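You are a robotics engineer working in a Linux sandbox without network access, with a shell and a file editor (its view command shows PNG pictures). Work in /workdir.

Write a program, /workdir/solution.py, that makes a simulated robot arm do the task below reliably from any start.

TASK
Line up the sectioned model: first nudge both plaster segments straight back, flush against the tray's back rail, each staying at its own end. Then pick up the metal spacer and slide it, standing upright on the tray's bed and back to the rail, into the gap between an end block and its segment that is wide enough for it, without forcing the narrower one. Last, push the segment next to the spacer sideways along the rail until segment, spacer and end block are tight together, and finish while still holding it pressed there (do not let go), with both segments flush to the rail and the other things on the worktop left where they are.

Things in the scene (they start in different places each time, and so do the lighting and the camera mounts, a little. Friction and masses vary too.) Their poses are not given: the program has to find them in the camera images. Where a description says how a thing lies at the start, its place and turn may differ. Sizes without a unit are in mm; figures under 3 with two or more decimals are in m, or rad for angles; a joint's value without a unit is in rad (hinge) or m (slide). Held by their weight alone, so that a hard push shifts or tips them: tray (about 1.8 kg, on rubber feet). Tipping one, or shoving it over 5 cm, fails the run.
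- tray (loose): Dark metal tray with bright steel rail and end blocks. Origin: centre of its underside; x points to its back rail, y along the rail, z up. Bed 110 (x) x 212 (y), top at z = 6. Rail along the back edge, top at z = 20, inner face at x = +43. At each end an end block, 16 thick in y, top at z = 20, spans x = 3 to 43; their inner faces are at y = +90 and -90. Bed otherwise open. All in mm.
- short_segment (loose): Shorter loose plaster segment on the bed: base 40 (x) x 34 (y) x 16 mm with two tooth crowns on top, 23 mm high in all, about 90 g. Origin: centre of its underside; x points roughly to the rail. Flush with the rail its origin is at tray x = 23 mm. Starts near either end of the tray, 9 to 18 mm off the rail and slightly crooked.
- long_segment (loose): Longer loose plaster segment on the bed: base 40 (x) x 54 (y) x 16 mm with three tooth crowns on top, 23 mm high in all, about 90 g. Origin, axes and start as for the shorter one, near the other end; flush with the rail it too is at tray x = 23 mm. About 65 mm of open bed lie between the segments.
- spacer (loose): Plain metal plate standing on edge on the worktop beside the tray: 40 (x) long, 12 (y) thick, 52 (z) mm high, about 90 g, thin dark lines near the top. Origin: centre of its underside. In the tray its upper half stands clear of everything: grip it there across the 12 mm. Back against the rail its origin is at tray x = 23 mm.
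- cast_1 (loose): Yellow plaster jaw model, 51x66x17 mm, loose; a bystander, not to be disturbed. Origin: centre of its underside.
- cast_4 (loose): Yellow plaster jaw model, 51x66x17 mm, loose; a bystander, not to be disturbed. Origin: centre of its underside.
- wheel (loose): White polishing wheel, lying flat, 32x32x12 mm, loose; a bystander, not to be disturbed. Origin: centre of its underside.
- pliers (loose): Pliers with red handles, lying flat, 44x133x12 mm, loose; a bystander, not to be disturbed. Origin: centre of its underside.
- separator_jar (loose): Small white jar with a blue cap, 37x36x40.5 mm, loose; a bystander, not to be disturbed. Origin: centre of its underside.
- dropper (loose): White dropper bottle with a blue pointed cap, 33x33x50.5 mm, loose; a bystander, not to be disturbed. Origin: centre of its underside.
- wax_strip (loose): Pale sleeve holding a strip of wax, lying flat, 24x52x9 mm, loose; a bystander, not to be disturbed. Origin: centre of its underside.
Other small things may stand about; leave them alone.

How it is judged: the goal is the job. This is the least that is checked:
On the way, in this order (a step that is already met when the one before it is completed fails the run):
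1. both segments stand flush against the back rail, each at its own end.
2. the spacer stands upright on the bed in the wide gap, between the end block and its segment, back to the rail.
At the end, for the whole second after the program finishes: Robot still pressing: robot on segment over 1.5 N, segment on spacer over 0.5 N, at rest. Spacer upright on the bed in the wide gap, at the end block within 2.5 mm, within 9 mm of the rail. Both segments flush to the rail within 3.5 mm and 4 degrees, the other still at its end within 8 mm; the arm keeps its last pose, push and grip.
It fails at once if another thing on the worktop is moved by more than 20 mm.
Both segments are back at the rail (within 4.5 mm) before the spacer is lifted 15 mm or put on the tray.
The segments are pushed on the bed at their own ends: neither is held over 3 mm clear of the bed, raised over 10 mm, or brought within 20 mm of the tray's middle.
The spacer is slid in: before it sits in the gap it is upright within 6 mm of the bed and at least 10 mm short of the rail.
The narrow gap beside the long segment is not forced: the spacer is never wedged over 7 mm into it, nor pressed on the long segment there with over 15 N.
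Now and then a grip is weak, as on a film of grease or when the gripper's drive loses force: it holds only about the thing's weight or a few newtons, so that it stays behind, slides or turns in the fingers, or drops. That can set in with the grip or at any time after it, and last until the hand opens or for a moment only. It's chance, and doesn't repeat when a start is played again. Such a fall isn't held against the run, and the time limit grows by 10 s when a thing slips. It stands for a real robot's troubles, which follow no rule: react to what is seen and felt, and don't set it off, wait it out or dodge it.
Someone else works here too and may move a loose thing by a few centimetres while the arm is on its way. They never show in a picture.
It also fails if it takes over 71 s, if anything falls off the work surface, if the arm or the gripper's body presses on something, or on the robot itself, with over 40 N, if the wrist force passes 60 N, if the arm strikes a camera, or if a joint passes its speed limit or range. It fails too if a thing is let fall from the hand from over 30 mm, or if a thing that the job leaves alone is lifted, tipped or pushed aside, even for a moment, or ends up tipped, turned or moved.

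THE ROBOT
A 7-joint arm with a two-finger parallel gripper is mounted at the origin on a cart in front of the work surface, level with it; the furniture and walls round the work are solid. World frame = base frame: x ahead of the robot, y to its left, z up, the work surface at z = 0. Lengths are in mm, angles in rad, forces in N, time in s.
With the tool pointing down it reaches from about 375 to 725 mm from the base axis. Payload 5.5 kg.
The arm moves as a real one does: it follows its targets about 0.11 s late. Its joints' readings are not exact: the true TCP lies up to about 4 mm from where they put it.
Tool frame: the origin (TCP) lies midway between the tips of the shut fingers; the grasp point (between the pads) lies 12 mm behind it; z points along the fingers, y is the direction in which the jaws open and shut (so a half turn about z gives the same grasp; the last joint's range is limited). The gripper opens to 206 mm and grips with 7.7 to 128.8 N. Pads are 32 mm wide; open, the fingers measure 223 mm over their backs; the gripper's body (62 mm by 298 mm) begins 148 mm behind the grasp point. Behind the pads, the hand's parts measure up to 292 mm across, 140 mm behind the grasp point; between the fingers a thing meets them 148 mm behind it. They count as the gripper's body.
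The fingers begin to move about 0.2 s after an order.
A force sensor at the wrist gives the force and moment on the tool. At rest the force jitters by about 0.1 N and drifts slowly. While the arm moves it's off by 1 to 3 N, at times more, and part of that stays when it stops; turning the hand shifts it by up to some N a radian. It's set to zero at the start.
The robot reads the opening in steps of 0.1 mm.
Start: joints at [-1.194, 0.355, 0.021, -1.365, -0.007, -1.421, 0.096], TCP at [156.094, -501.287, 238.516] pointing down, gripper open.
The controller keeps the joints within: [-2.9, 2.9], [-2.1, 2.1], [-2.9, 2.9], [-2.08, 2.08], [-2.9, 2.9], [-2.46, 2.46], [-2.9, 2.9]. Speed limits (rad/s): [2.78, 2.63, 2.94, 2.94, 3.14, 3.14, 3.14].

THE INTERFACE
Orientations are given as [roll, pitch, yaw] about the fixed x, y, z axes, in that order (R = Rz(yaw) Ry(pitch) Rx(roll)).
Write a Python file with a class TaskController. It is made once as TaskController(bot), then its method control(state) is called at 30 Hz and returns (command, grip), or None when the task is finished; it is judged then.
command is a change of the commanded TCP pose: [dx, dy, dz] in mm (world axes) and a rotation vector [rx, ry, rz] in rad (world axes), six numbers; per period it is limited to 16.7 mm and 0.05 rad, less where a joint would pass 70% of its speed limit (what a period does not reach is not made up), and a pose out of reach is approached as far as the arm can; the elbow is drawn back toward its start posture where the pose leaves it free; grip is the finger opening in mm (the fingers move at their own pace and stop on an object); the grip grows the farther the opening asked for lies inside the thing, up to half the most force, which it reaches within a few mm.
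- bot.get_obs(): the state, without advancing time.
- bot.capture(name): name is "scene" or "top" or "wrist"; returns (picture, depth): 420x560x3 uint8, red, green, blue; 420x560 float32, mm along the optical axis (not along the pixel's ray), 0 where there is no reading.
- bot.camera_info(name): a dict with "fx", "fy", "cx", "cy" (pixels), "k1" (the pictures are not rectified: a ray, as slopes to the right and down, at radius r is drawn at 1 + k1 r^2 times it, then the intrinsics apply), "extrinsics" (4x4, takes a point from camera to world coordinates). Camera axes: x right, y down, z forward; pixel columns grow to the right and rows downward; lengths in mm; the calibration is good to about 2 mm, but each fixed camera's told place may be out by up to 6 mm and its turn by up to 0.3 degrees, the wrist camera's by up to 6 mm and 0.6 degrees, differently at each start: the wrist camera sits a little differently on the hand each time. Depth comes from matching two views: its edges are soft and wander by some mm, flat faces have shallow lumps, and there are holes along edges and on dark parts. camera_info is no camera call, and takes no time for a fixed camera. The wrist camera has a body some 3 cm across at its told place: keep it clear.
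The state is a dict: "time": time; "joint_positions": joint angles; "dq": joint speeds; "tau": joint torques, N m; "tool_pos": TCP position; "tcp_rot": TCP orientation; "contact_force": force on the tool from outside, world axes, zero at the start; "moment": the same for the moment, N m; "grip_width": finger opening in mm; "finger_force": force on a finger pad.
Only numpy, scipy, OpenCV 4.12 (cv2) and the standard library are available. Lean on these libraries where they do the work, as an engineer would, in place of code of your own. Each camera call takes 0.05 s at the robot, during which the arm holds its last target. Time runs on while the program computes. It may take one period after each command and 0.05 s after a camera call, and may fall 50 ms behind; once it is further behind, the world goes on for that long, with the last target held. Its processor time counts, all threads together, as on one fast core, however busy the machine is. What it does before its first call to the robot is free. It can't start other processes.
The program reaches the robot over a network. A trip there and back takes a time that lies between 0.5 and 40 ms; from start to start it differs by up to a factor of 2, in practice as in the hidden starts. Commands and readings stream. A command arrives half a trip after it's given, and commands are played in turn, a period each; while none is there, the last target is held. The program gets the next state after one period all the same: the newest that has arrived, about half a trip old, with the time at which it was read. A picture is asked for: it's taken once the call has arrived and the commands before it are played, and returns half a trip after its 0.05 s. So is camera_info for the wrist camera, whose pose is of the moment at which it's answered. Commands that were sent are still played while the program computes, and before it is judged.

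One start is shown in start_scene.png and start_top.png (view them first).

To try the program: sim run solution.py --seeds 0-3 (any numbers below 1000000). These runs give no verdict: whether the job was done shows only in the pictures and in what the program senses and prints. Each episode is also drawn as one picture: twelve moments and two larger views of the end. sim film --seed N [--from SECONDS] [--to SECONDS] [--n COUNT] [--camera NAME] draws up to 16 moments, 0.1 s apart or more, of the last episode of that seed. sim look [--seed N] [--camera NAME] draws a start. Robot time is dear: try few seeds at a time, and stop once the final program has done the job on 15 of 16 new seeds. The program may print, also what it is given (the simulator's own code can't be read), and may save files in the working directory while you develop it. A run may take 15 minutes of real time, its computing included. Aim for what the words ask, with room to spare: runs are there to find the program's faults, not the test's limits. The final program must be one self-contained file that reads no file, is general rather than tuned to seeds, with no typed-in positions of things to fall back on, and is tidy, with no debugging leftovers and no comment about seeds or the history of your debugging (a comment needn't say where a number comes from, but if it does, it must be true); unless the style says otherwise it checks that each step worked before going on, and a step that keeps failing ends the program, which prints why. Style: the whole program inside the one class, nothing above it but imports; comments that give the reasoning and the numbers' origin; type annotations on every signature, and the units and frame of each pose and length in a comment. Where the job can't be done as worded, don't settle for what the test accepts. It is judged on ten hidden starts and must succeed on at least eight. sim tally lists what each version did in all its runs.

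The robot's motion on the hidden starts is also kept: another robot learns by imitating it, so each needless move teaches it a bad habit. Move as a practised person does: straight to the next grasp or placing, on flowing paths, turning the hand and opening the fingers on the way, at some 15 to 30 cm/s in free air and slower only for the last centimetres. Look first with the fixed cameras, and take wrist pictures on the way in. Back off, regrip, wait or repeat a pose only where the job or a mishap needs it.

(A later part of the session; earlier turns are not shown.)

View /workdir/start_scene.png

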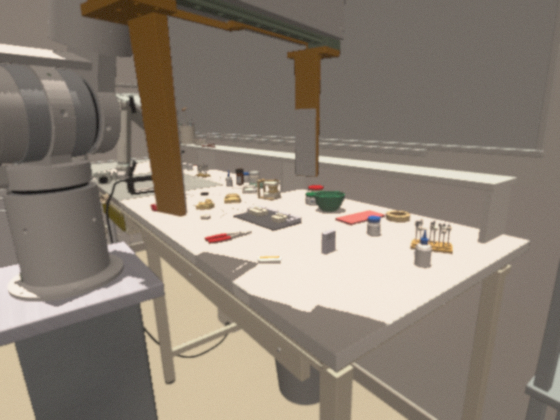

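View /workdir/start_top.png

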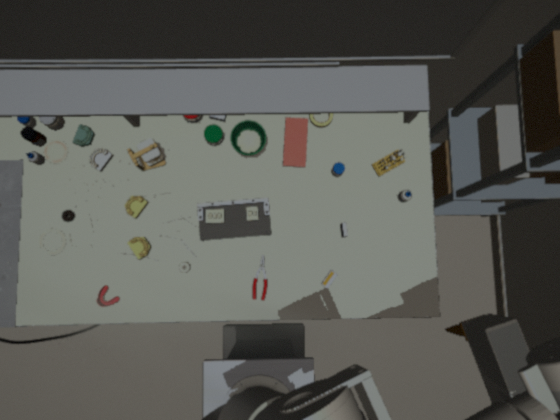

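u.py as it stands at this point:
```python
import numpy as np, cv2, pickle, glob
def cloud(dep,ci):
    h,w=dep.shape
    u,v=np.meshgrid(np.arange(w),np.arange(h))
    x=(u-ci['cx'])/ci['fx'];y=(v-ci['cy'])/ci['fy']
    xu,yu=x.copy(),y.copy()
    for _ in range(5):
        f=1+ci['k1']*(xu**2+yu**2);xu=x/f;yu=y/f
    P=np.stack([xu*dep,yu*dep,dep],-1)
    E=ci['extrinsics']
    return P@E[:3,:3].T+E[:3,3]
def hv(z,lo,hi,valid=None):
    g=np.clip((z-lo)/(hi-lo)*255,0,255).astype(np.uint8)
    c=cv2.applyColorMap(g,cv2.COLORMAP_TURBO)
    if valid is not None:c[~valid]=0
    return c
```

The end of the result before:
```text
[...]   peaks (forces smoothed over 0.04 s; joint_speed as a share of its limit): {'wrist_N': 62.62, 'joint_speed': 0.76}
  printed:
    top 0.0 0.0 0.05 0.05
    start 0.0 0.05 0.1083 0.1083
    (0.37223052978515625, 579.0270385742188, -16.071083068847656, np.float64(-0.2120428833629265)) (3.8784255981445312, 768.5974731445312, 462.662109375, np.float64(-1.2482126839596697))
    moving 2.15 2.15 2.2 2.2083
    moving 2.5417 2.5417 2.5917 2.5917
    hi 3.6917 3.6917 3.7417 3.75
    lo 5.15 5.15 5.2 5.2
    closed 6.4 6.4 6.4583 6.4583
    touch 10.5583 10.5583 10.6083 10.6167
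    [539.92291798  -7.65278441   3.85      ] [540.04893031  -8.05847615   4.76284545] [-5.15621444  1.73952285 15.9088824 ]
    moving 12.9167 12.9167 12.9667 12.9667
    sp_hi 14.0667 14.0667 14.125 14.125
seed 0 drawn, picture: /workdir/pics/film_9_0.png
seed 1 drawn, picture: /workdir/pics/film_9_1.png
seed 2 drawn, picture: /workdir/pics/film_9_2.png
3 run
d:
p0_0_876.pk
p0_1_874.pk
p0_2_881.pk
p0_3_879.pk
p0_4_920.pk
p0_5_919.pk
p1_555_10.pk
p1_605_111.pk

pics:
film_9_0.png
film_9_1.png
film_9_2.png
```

```bash
cd /workdir; cat > v1.py <<'E'
from u import *
for k,f in enumerate(sorted(glob.glob('d/p1_*'))):
    log,pics=pickle.load(open(f,'rb'))
    rows=[]
    for q in pics:
        if q['tag'] in('hi','closed','sp_hi'):
            P=cloud(q['dep'],q['ci'])
            rows.append(cv2.resize(np.hstack([q['im'][20:280,90:470,::-1],hv(P[...,2],-10,60,q['dep']>0)[20:280,90:470]]),None,fx=2,fy=2,interpolation=cv2.INTER_CUBIC))
    cv2.imwrite('ab'[k]+'.png',np.vstack(rows))
np.set_printoptions(precision=2,suppress=True,linewidth=200)
for st,p in log:
    t=st['time']
    if 9.4<t<11.1 : print(t,p,st['tool_pos'],st['contact_force'],st['grip_width'])
for st,p in log[::4]:
    t=st['time']
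    if t<7.5 : print(t,p,st['tool_pos'],st['tcp_rot']*57.3,st['contact_force'],st['grip_width'])
E
python3 v1.py
```

View /workdir/a.png

View /workdir/b.png

View /workdir/pics/film_9_0.png

```text
9.425 [566.78 102.36   6.25] [566.87 101.96   7.09] [0.11 1.45 0.11] 0.428
9.4583 [566.78 102.36   6.1 ] [566.87 101.96   6.94] [ 0.17  1.39 -0.06] 0.428
9.4917 [566.78 102.36   5.95] [566.87 101.97   6.79] [ 0.16  1.41 -0.05] 0.428
9.525 [566.78 102.36   5.8 ] [566.87 101.95   6.65] [0.09 1.23 0.17] 0.428
9.5583 [566.78 102.36   5.65] [566.87 101.97   6.5 ] [0.4  1.44 0.31] 0.428
9.5917 [566.78 102.36   5.5 ] [566.88 101.96   6.35] [0.21 1.4  0.33] 0.428
9.625 [566.78 102.36   5.35] [566.87 101.96   6.2 ] [0.21 1.18 0.5 ] 0.428
9.6583 [566.78 102.36   5.2 ] [566.87 101.96   6.04] [0.13 1.13 0.36] 0.428
9.6917 [566.78 102.36   5.05] [566.87 101.96   5.9 ] [0.5  1.35 0.33] 0.428
9.725 [566.78 102.36   4.9 ] [566.87 101.96   5.75] [0.42 1.14 0.21] 0.428
9.7583 [566.78 102.36   4.75] [566.86 101.96   5.59] [0.26 1.28 0.42] 0.428
9.7917 [566.78 102.36   4.6 ] [566.87 101.97   5.44] [0.24 1.11 0.53] 0.428
9.825 [566.78 102.36   4.45] [566.86 101.96   5.29] [0.29 1.36 0.4 ] 0.428
9.8583 [566.78 102.36   4.3 ] [566.86 101.97   5.14] [0.24 1.26 0.35] 0.428
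9.8917 [566.78 102.36   4.15] [566.87 101.95   4.99] [0.3  1.15 0.27] 0.428
9.925 [566.78 102.36   4.  ] [566.87 101.97   4.85] [-0.    1.34  0.64] 0.428
9.9583 [566.78 102.36   3.85] [566.88 101.95   4.74] [-1.3   1.91  9.4 ] 0.428
9.9917 [566.78 102.36   3.85] [566.88 101.95   4.71] [-2.44  2.14 12.76] 0.428
10.025 [566.78 102.36   3.85] [566.9  101.95   4.71] [-3.97  1.59 12.57] 0.428
10.0583 [566.78 102.36   3.85] [566.89 101.96   4.71] [-4.09  1.61 12.31] 0.428
10.0917 [566.78 102.36   3.85] [566.89 101.95   4.71] [-3.24  1.89 12.17] 0.428
10.125 [566.78 102.36   3.85] [566.89 101.96   4.72] [-2.95  1.9  11.73] 0.428
10.1583 [566.78 102.36   3.85] [566.88 101.96   4.72] [-3.09  1.57 11.01] 0.428
10.1917 [566.78 102.36   3.85] [566.89 101.95   4.73] [-3.21  1.73 11.1 ] 0.428
10.225 [566.78 102.36   3.85] [566.9  101.95   4.72] [-3.29  1.62 11.47] 0.428
10.2583 [566.78 102.36   3.85] [566.9  101.95   4.72] [-3.43  1.7  11.64] 0.428
10.2917 [566.78 102.36   3.85] [566.9  101.95   4.72] [-3.57  1.58 11.95] 0.428
10.325 [566.78 102.36   3.85] [566.9  101.96   4.71] [-3.83  1.58 12.1 ] 0.428
10.3583 [566.78 102.36   3.85] [566.9  101.95   4.72] [-3.98  1.63 12.18] 0.428
10.3917 [566.78 102.36   3.85] [566.9  101.96   4.71] [-4.09  1.59 12.25] 0.428
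10.425 [566.78 102.36   3.85] [566.9  101.96   4.71] [-4.17  1.64 12.51] 0.428
10.4583 [566.78 102.36   3.85] [566.91 101.96   4.71] [-4.36  1.63 12.64] 0.428
10.4917 [566.78 102.36   3.85] [566.91 101.96   4.71] [-4.52  1.54 12.78] 0.428
10.525 [566.78 102.36   3.85] [566.9  101.95   4.71] [-4.72  1.52 12.93] 0.428
10.5583 [566.78 102.36   3.85] [566.91 101.96   4.71] [-4.67  1.5  13.01] 0.428
10.65 [566.78 102.36   3.88] [566.92 101.96   4.7 ] [-5.07  1.66 13.57] 0.428
10.6833 [566.78 102.36   4.09] [566.91 101.95   4.7 ] [-5.16  1.44 13.45] 0.428
10.7167 [566.78 102.36   4.62] [566.92 101.96   4.71] [-5.24  1.21 12.42] 0.428
10.75 [566.78 102.36   5.58] [566.92 101.97   4.73] [-5.33  0.96 10.26] 0.428
10.7833 [566.78 102.36   7.04] [566.95 101.97   4.76] [-6.04  0.61  7.23] 0.428
10.8167 [566.78 102.36   9.06] [567.15 102.02   4.84] [-1.06  1.27  1.01] 0.428
10.85 [566.78 102.36  11.66] [567.57 102.14   5.05] [-0.72  1.7   0.01] 3.317
10.8833 [566.78 102.36  14.82] [567.87 102.25   5.45] [ 1.15  1.65 -1.04] 9.095
10.9167 [566.78 102.36  18.53] [567.34 102.15   6.37] [ 1.32  1.95 -0.97] 16.264
10.95 [566.78 102.36  22.74] [566.37 101.94   8.12] [ 0.72  2.15 -0.9 ] 24.182
10.9833 [566.78 102.36  27.39] [565.52 101.72  10.84] [ 0.09  0.99 -1.25] 32.314
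11.0167 [566.78 102.36  32.42] [565.08 101.57  14.55] [-0.68  0.82 -1.59] 40.446000000000005
11.05 [566.78 102.36  37.73] [565.07 101.51  19.17] [-1.24  1.07 -0.47] 45.261
11.0833 [566.78 102.36  43.24] [565.4  101.5   24.53] [-1.66  0.7   0.62] 47.614999999999995
0.0 None [ 156.   -500.89  238.1 ] [-180.01    0.05  -72.71] [0. 0. 0.] 205.547
0.3083 [ 156.34 -500.4   237.99] [ 156.  -500.9  238.1] [-180.01    0.05  -72.71] [ 0.03  0.09 -0.01] 205.547
0.4417 [ 158.51 -497.2   237.31] [ 156.04 -500.89  238.2 ] [-180.01    0.04  -72.71] [-0.62 -0.42 -0.47] 196.88
0.575 [ 163.89 -489.3   235.64] [ 158.56 -498.57  238.44] [-180.     -0.12  -72.22] [-0.01 -0.43  1.29] 165.315
0.7083 [ 173.36 -475.39  232.68] [ 164.45 -487.76  235.71] [180.    -0.04 -70.86] [-0.41 -0.66 -1.35] 131.396
0.8417 [ 187.39 -454.8   228.31] [ 175.2  -470.73  231.92] [180.01   0.04 -68.59] [-1.12 -0.43  0.32] 103.57600000000001
0.975 [ 206.06 -427.37  222.49] [ 191.1  -448.28  227.3 ] [-179.96    0.02  -65.4 ] [ 0.72 -1.26 -0.29] 100.259
1.1083 [ 229.15 -393.46  215.29] [ 211.26 -418.75  221.03] [-179.88    0.04  -61.32] [-1.61 -0.29 -0.62] 100.045
1.2417 [ 256.17 -353.78  206.86] [ 235.04 -383.07  213.49] [-179.89    0.05  -56.16] [-1.09 -0.73  0.03] 100.045
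1.375 [ 286.4  -309.4   197.43] [ 262.67 -341.9   204.85] [-179.89    0.06  -50.33] [1.18 1.11 1.19] 100.045
1.5083 [ 318.95 -261.59  187.28] [ 293.25 -296.41  195.31] [-179.89    0.05  -43.86] [-0.31  0.37  0.53] 100.045
1.6417 [ 352.83 -211.83  176.72] [ 325.94 -247.97  185.18] [-179.91    0.04  -36.92] [-1.8   3.28 -1.31] 100.045
1.775 [ 386.99 -161.68  166.07] [ 359.99 -198.22  175.61] [-179.94   -0.09  -29.73] [-1.5   1.26 -0.42] 100.045
1.9083 [ 420.33 -112.7   155.67] [ 394.66 -148.7   167.3 ] [-180.     -0.38  -22.53] [3.04 1.84 3.31] 100.045
2.0417 [451.84 -66.43 145.84] [423.89 -99.77 155.24] [179.93  -0.03 -15.54] [-0.73  1.75  0.25] 100.045
2.2333 [480.56 -24.25 136.88] [466.09 -37.69 141.93] [-180.      0.01   -6.69] [ 6.62  6.97 -1.9 ] 100.045
2.3667 [505.7   12.66 129.05] [483.39 -14.23 136.64] [179.91  -0.01  -3.19] [-0.37 -0.63  1.19] 100.045
2.5 [526.63  43.39 122.52] [509.32  19.83 129.85] [179.95  -0.32   1.62] [1.89 2.64 0.34] 100.045
2.6917 [542.99  67.42 117.42] [533.83  56.59 122.04] [-179.87   -0.35    6.42] [0.2  1.13 0.61] 100.045
2.825 [554.7   84.62 113.77] [544.37  69.53 118.11] [179.89  -0.11   8.8 ] [-0.07  0.29  0.71] 100.045
2.9583 [562.04  95.4  111.48] [557.15  88.01 114.57] [-179.97   -0.18   11.17] [-0.62  1.01  0.05] 100.045
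3.0917 [565.68 100.74 110.34] [563.79 101.35 111.75] [-179.8    -0.13   12.81] [ 0.46  3.   -1.07] 100.045
3.225 [566.73 102.29 110.01] [566.26 101.72 110.6 ] [179.96  -0.03  13.29] [ 0.88  1.71 -0.63] 100.045
3.3583 [566.78 102.36 110.  ] [567.38  99.59 110.85] [179.75  -0.04  13.31] [-0.11  1.09 -0.06] 100.045
3.4917 [566.78 102.36 110.  ] [567.04 100.48 110.92] [179.88  -0.04  13.24] [ 0.17  1.19 -0.09] 100.045
3.625 [566.78 102.36 110.  ] [566.97 101.15 110.75] [179.94  -0.03  13.24] [ 0.39  1.31 -0.26] 100.045
3.8167 [566.78 102.36 109.81] [567.01 101.51 110.5 ] [179.97  -0.01  13.21] [ 0.61  1.14 -0.09] 100.045
3.95 [566.78 102.36 105.95] [566.13 101.89 109.78] [180.01   0.08  13.27] [-0.02  1.48 -0.48] 100.045
4.0833 [566.78 102.36  95.31] [566.97 101.29 105.63] [179.97   0.04  13.18] [-0.05  1.06  1.19] 100.045
4.2167 [566.78 102.36  79.36] [570.05 102.29  94.01] [180.    -0.29  13.17] [1.19 0.83 1.24] 100.045
4.35 [566.78 102.36  62.22] [566.76 101.93  74.96] [180.01   0.04  13.23] [0.92 0.8  0.82] 100.045
4.4833 [566.78 102.36  48.53] [565.16 101.59  57.13] [180.01   0.21  13.25] [-0.04  1.59 -0.12] 100.045
4.6167 [566.78 102.36  41.35] [565.58 101.71  45.19] [-180.01    0.18   13.24] [ 0.64  1.34 -0.43] 100.045
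4.75 [566.78 102.36  40.  ] [566.07 101.85  40.31] [-180.01    0.11   13.24] [ 0.67  1.5  -0.37] 100.045
4.8833 [566.78 102.36  40.  ] [564.91 101.5   39.64] [180.01   0.17  13.25] [0.38 1.17 0.21] 100.045
5.0167 [566.78 102.36  40.  ] [564.75 101.38  39.91] [180.     0.15  13.25] [-0.07  0.94  0.35] 100.045
5.15 [566.78 102.36  40.  ] [566.42 101.78  40.47] [180.01   0.01  13.23] [0.46 1.21 0.48] 100.045
5.3417 [566.78 102.36  40.  ] [566.85 102.01  40.36] [-180.01   -0.01   13.25] [0.12 1.25 0.07] 100.045
5.475 [566.78 102.36  40.  ] [566.79 102.08  40.29] [-179.99   -0.01   13.24] [0.13 1.21 0.14] 91.378
5.6083 [566.78 102.36  40.  ] [567.22 101.9   40.43] [-180.01   -0.05   13.22] [0.22 1.23 0.16] 59.812999999999995
5.7417 [566.78 102.36  40.  ] [567.33 102.14  40.42] [-180.     -0.06   13.23] [0.11 1.3  0.  ] 25.787000000000003
5.875 [566.78 102.36  40.  ] [567.37 102.21  40.39] [-180.     -0.07   13.24] [0.08 1.21 0.15] 2.247
6.0083 [566.78 102.36  40.  ] [567.49 102.19  40.4 ] [-180.     -0.08   13.23] [0.09 1.31 0.11] 0.428
6.1417 [566.78 102.36  40.  ] [567.63 102.21  40.42] [-180.     -0.1    13.23] [0.1  1.35 0.22] 0.428
6.275 [566.78 102.36  40.  ] [567.73 102.26  40.42] [-180.     -0.11   13.23] [0.08 1.29 0.21] 0.428
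6.4083 [566.78 102.36  40.  ] [567.82 102.28  40.41] [-180.     -0.13   13.23] [0.01 1.3  0.25] 0.428
6.5917 [566.78 102.36  36.  ] [567.19 102.02  39.71] [180.01  -0.03  13.24] [0.26 1.41 0.56] 0.428
6.725 [566.78 102.36  32.  ] [566.38 101.7   36.39] [180.     0.13  13.22] [-0.43  0.53  0.67] 0.428
6.8583 [566.78 102.36  28.  ] [568.47 102.18  32.37] [180.01  -0.09  13.21] [0.7  2.02 0.07] 0.428
6.9917 [566.78 102.36  24.  ] [567.42 102.09  27.69] [-180.01   -0.01   13.23] [ 0.24  1.25 -0.03] 0.428
7.125 [566.78 102.36  20.  ] [566.74 101.95  23.33] [-180.01    0.03   13.23] [-0.15  1.88  0.59] 0.428
7.2583 [566.78 102.36  16.  ] [566.95 101.98  19.39] [-180.01   -0.     13.23] [ 0.13  0.91 -0.03] 0.428
7.3917 [566.78 102.36  15.4 ] [566.53 101.88  16.02] [-180.01    0.05   13.23] [-0.04  0.79 -0.33] 0.428
```

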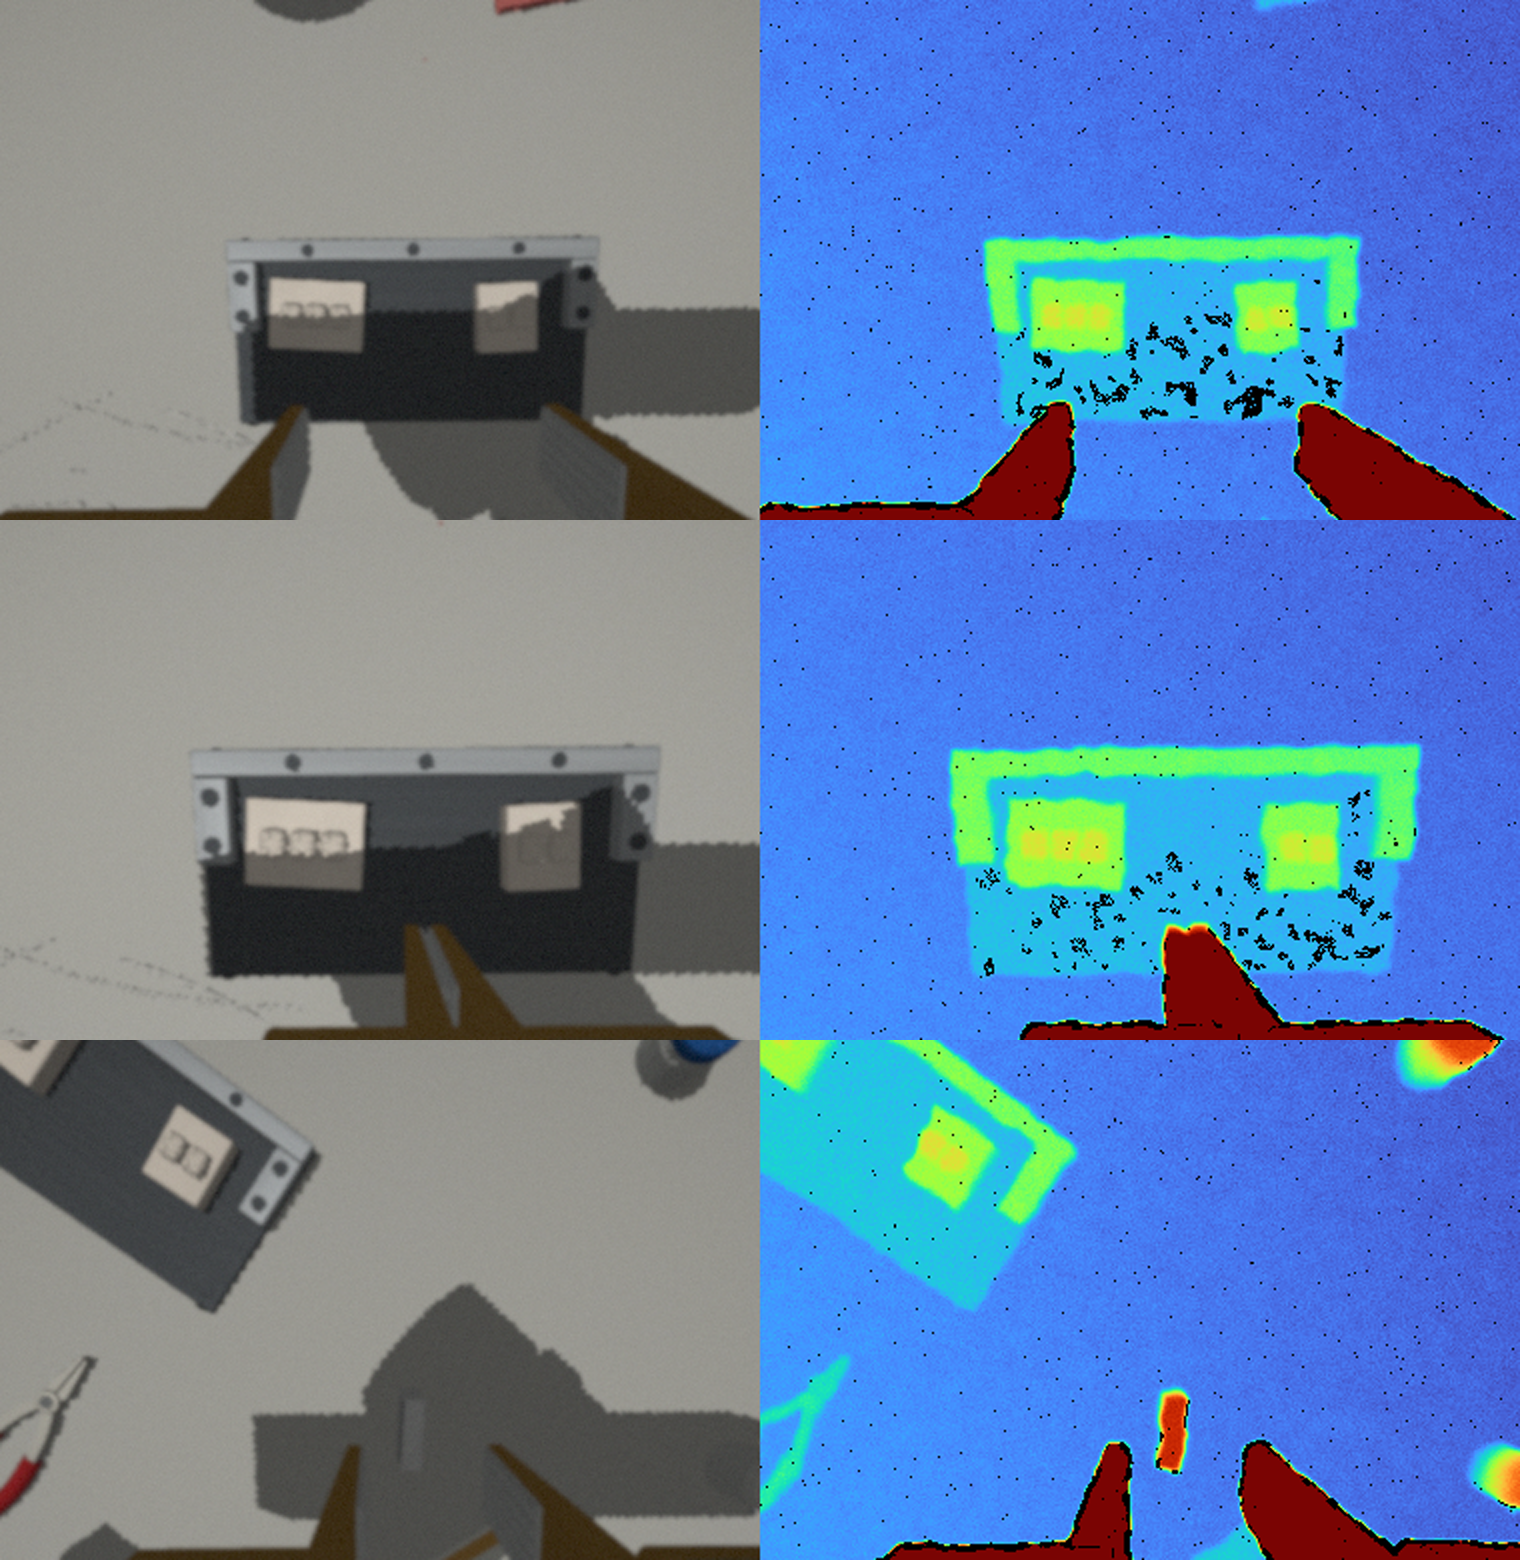

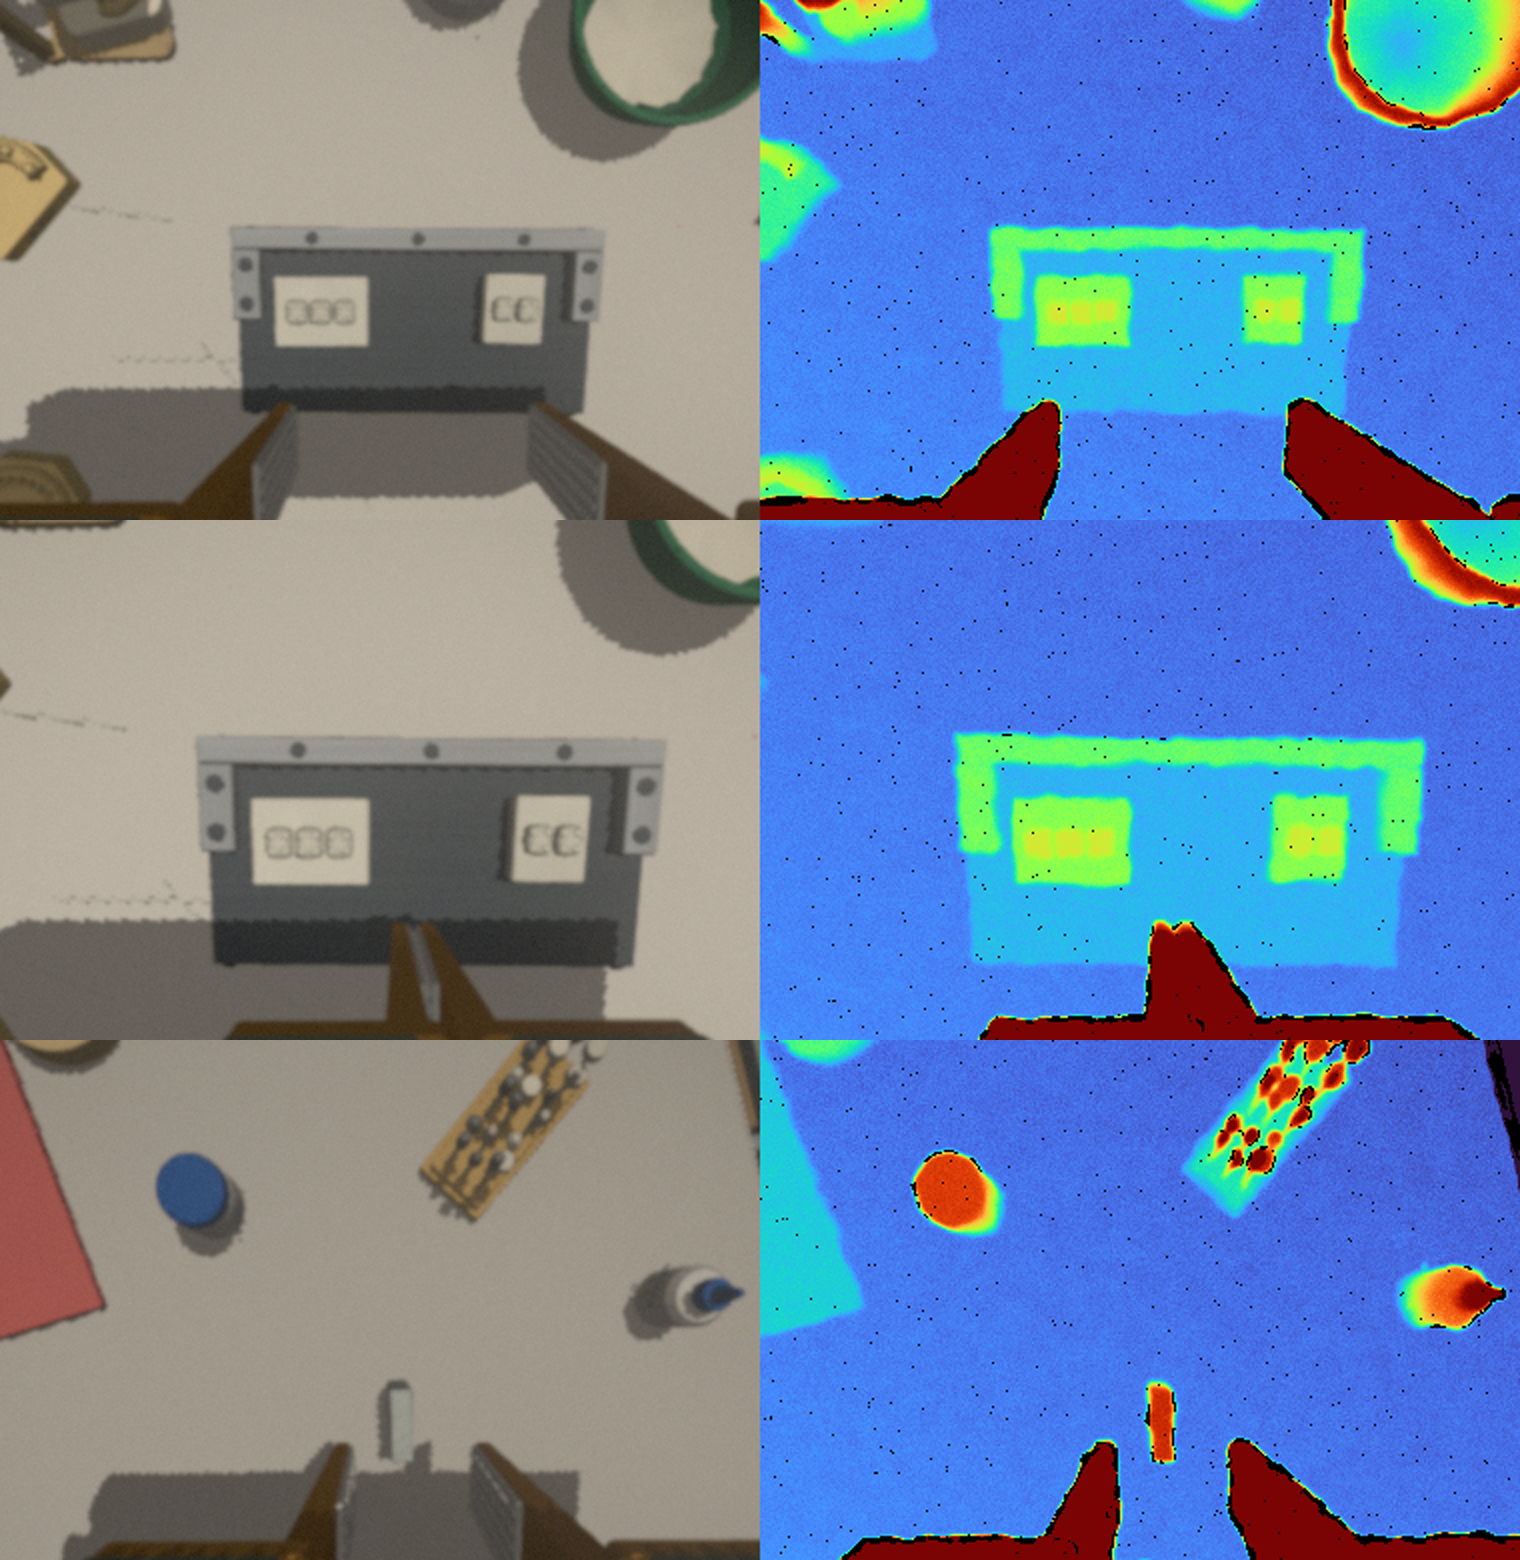

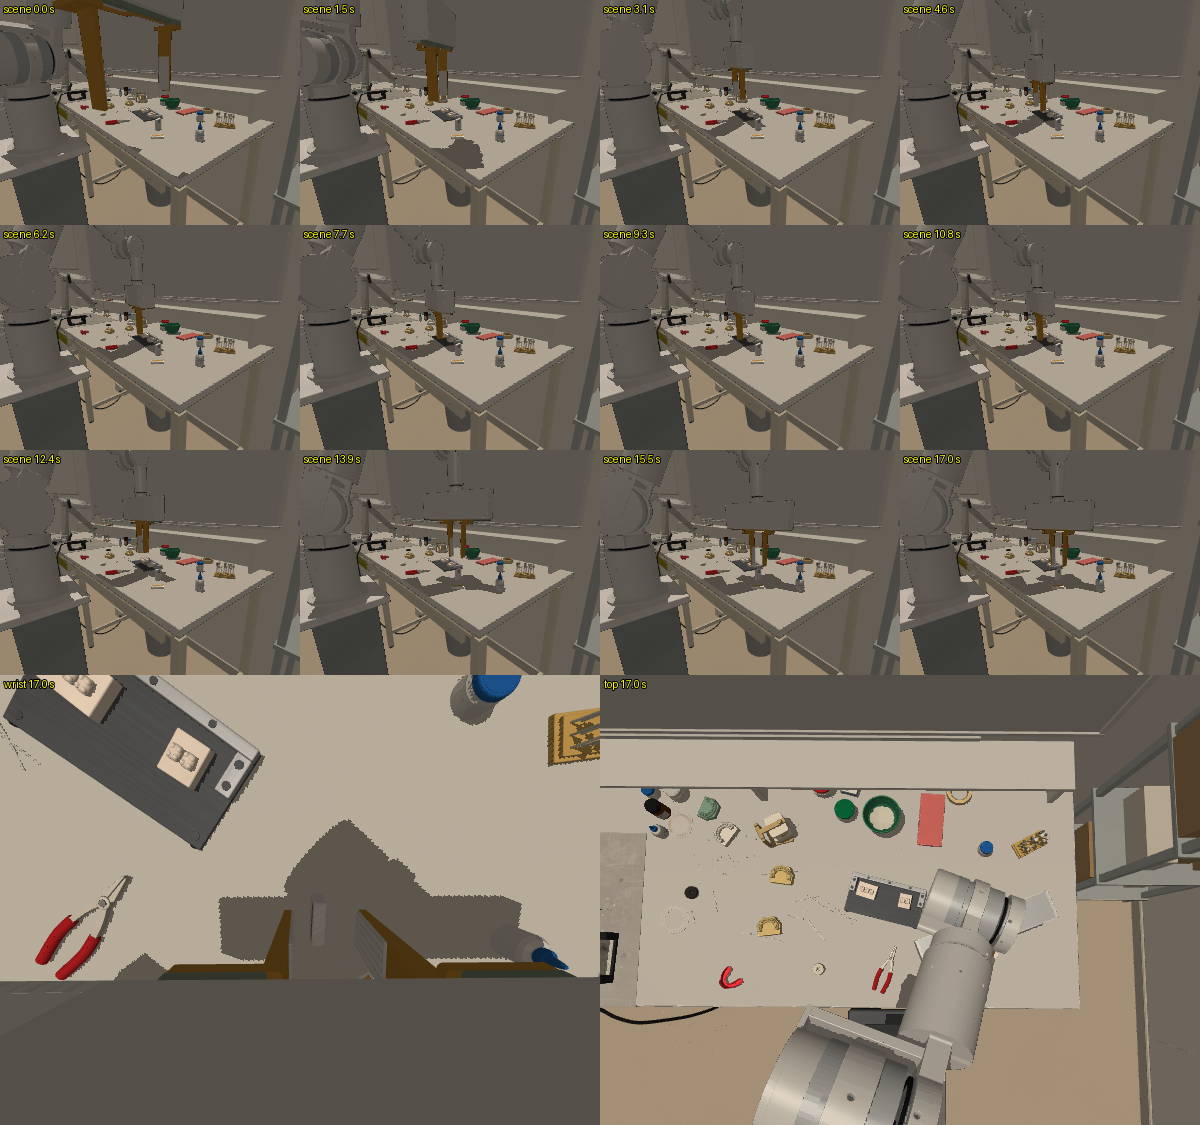

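```bash
cd /workdir; cat > v2.py <<'E'
from u import *
from scipy.spatial.transform import Rotation as Ro
np.set_printoptions(precision=2,suppress=True,linewidth=200)
def toolT(st):
    T=np.eye(4);T[:3,:3]=Ro.from_euler('xyz',st['tcp_rot']).as_matrix();T[:3,3]=st['tool_pos'];return T
ims=[];pl=[]
for f in sorted(glob.glob('d/p0_*')):
    o=pickle.load(open(f,'rb'))
    im,dep,ci=o['wrist'];ci=dict(ci);ci['extrinsics']=np.linalg.inv(toolT(o['st']))@ci['extrinsics']
    P=cloud(dep,ci)
    ims.append(cv2.resize(np.hstack([im[200:280,80:200,::-1],im[200:280,400:540,::-1]]),None,fx=3,fy=3,interpolation=cv2.INTER_CUBIC))
    Q=P[(dep>0)&(P[...,2]>-140)&(P[...,2]<30)]
    row=[]
    for s in(-1,1):
        q=Q[Q[:,1]*s>0]
        for a in(0,1):
            c=np.zeros((600,200,3),np.uint8)
            off=0 if a==0 else s*103
            for k in(-16,0,16):cv2.line(c,(100+k*4,0),(100+k*4,600),(0,90,0))
            cv2.line(c,(0,560),(200,560),(0,90,0))
            uu=((q[:,a]-off)*4+100).astype(int);vv=(q[:,2]*4+560).astype(int);k=(uu>=0)&(uu<200)&(vv<600)
            c[vv[k],uu[k]]=255;row.append(c)
    pl.append(np.hstack(row))
print(ci['extrinsics'])
cv2.imwrite('a.png',np.vstack([np.hstack(ims[i:i+2]) for i in(0,2,4)]))
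cv2.imwrite('b.png',np.vstack([np.hstack(pl[i:i+2]) for i in(0,2)]))
E
python3 v2.py
```

View /workdir/a.png

View /workdir/b.png

```text
[[  -0.     -0.98   -0.18   66.87]
 [   1.     -0.      0.    -18.4 ]
 [  -0.     -0.18    0.98 -257.76]
 [   0.      0.      0.      1.  ]]
```

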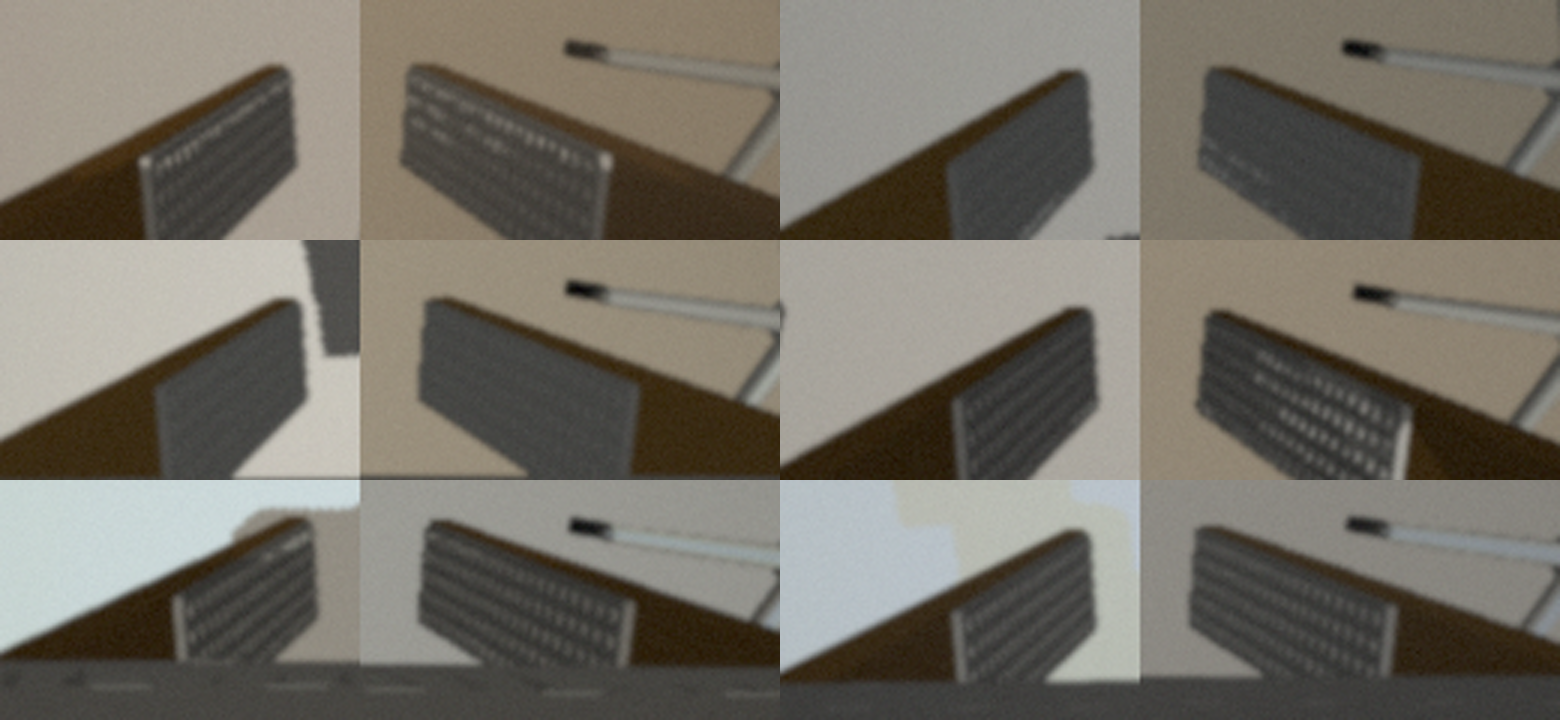

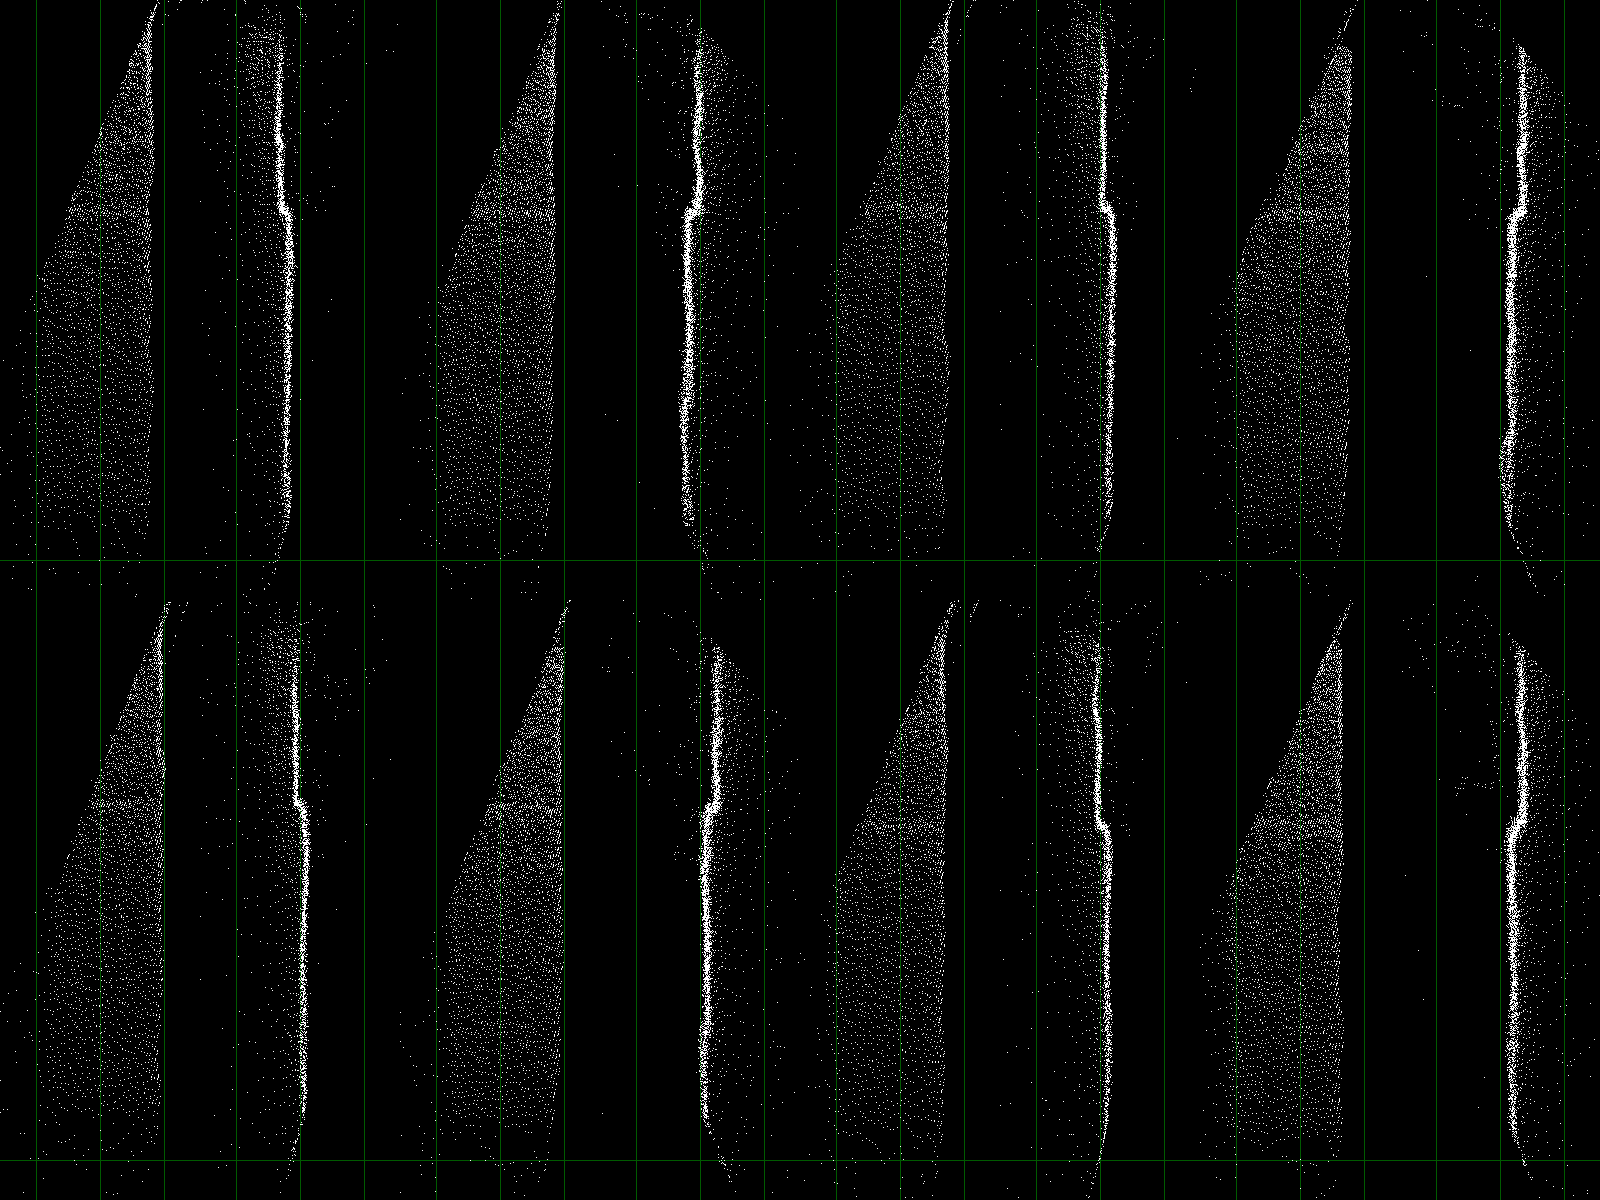

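```bash
cd /workdir; cat > v3.py <<'E'
from u import *
from scipy.spatial.transform import Rotation as Ro
np.set_printoptions(precision=2,suppress=True,linewidth=200)
def toolT(st):
    T=np.eye(4);T[:3,:3]=Ro.from_euler('xyz',st['tcp_rot']).as_matrix();T[:3,3]=st['tool_pos'];return T
def cal(im,dep,ci,st):
    ci=dict(ci);ci['extrinsics']=np.linalg.inv(toolT(st))@ci['extrinsics']
    P=cloud(dep,ci);w=st['grip_width'];C=ci['extrinsics'][:3,3]
    out=[]
    for s in(-1,1):
        m=(dep>0)&(abs(P[...,1]-s*w/2)<14)&(P[...,2]>-70)&(P[...,2]<-15)&(abs(P[...,0])<25)
        q=P[m];y=np.median(q[:,1]);
        on=q[abs(q[:,1]-y)<1]
        A=np.c_[on[:,0],on[:,2]+40,np.ones(len(on))];c=np.linalg.lstsq(A,on[:,1],rcond=None)[0]
        # rays onto the pad plane
        ray=cloud(np.ones_like(dep),ci)-C
        hit=C+ray*((y-C[1])/ray[...,1])[...,None]
        near=(dep>0)&(dep<330)
        k=(abs(hit[...,0])<8)&(hit[...,2]>-25)&(hit[...,2]<25)&(ray[...,1]*s>0)
        g=im.astype(float).sum(2)
        zz=hit[...,2][k];o=np.argsort(zz);gg=np.convolve(g[k][o],np.ones(15)/15,'same');zz=zz[o]
        a,b=np.median(gg[zz<-12]),np.median(gg[zz>12])
        zt=zz[20+np.argmax(gg[20:]>(a+b)/2)]
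        m2=(dep>0)&(s*(P[...,1]-y)>-2)&(s*(P[...,1]-y)<14)&(P[...,2]>-120)&(P[...,2]<-20)&(abs(P[...,0])<25)
        fx=np.percentile(P[m2][:,0],[80,95]); 
        m3=m2&(s*(P[...,1]-y)>5); 
        out.append(np.r_[y,c[:2]*57.3,zt,fx,np.median(P[m3][:,0]),m3.sum()])
    print('scale %.4f'%(w/(out[1][0]-out[0][0])),out[0],out[1])
    return ci['extrinsics']
for f in sorted(glob.glob('d/p0_*')):
    o=pickle.load(open(f,'rb'));cal(*o['wrist'],o['st'])
for f in sorted(glob.glob('d/p1_*')):
    log,pics=pickle.load(open(f,'rb'))
    q=pics[1];E=cal(q['im'],q['dep'],q['ci'],q['o'])
    for q in pics[4:]:
        if q['tag'] in('top2','scene','moving'):continue
        P=cloud(q['dep'],q['ci'])[::3,::3].reshape(-1,3);t=q['o']['tool_pos'];P=P[(abs(P[:,2])<15)&(P[:,0]>300)&(P[:,0]<800)]
        A=np.c_[P[:,:2]-t[:2],np.ones(len(P))];k=np.ones(len(P),bool)
        for th in(5,3,2,1.5):
            c=np.linalg.lstsq(A[k],P[k,2],rcond=None)[0];k=abs(A@c-P[:,2])<th
        print(q['tag'],t,c*[57.3,57.3,1],np.std((A@c-P[:,2])[k]))
E
python3 v3.py
```

```text
scale 0.9963 [-106.23   -0.6    -0.5    -3.46   11.45   12.73   12.01  268.  ] [100.07   0.02  -0.72  -4.06  11.69  13.13  12.9  296.  ]
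scale 0.9960 [-100.56    0.84   -0.71   -6.04   10.58   11.75   11.33  284.  ] [105.82   0.75  -0.03  -3.05  10.23  12.01  11.81 311.  ]
scale 0.9936 [-102.19   -1.06   -0.28  -10.42   14.22   15.3    14.89  257.  ] [104.67  -0.53  -0.24  -4.26  13.48  14.99  14.72 242.  ]
scale 0.9896 [-101.33    0.08    0.12    1.17    9.98   11.     10.53  316.  ] [106.37  -0.36   0.13  -1.95   8.36  10.06   9.71 265.  ]
scale 0.9953 [-100.32   -1.28    0.27   -0.71   19.44   20.3    19.8   273.  ] [106.2    0.14  -0.46  -0.73  17.96  19.    18.48 225.  ]
scale 0.9920 [-102.2    -1.13   -0.52    2.54   15.49   16.22   15.77  337.  ] [105.01  -0.19  -0.01   2.6   16.13  17.29  16.92 224.  ]
scale 0.9947 [-100.78    1.21   -0.56   -5.37   10.6    11.7    11.27  276.  ] [105.86   0.64  -0.14  -2.96  10.13  11.94  11.72 289.  ]
hi [517.43  19.31 110.51] [-0.36  0.63  0.77] 0.6882012608505734
lo [517.05  19.66  40.44] [-0.32  0.62  1.06] 0.6603325262692589
closed [517.58  19.77  40.41] [-0.36  0.62  0.95] 0.6591900826536081
touch [517.28  19.7    4.8 ] [-0.35  0.62  1.  ] 0.6455574666587752
sp_hi [ 450.22 -214.15  110.39] [-0.48  0.64  0.88] 0.678016907817944
sp_lo [ 459.73 -213.11   68.48] [-0.48  0.65  0.92] 0.6726052212676153
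scale 0.9963 [-106.23   -0.48   -0.14   -3.32   11.53   12.76   12.    290.  ] [100.08   0.23  -0.93  -4.04  11.57  13.07  12.64 272.  ]
hi [566.93 101.52 110.54] [-0.54  0.18  0.7 ] 0.6892336726431614
lo [566.77 101.89  40.52] [-0.51  0.18  0.79] 0.661131494455967
closed [567.85 102.29  40.41] [-0.53  0.18  0.72] 0.6649923125948205
touch [566.91 101.96   4.71] [-0.53  0.18  0.69] 0.645211782837799
sp_hi [ 574.4  -284.13  108.94] [-0.34  0.5   0.23] 0.6880855332112494
sp_lo [ 583.14 -284.25   66.42] [-0.32  0.48  0.31] 0.6649511240458493
```

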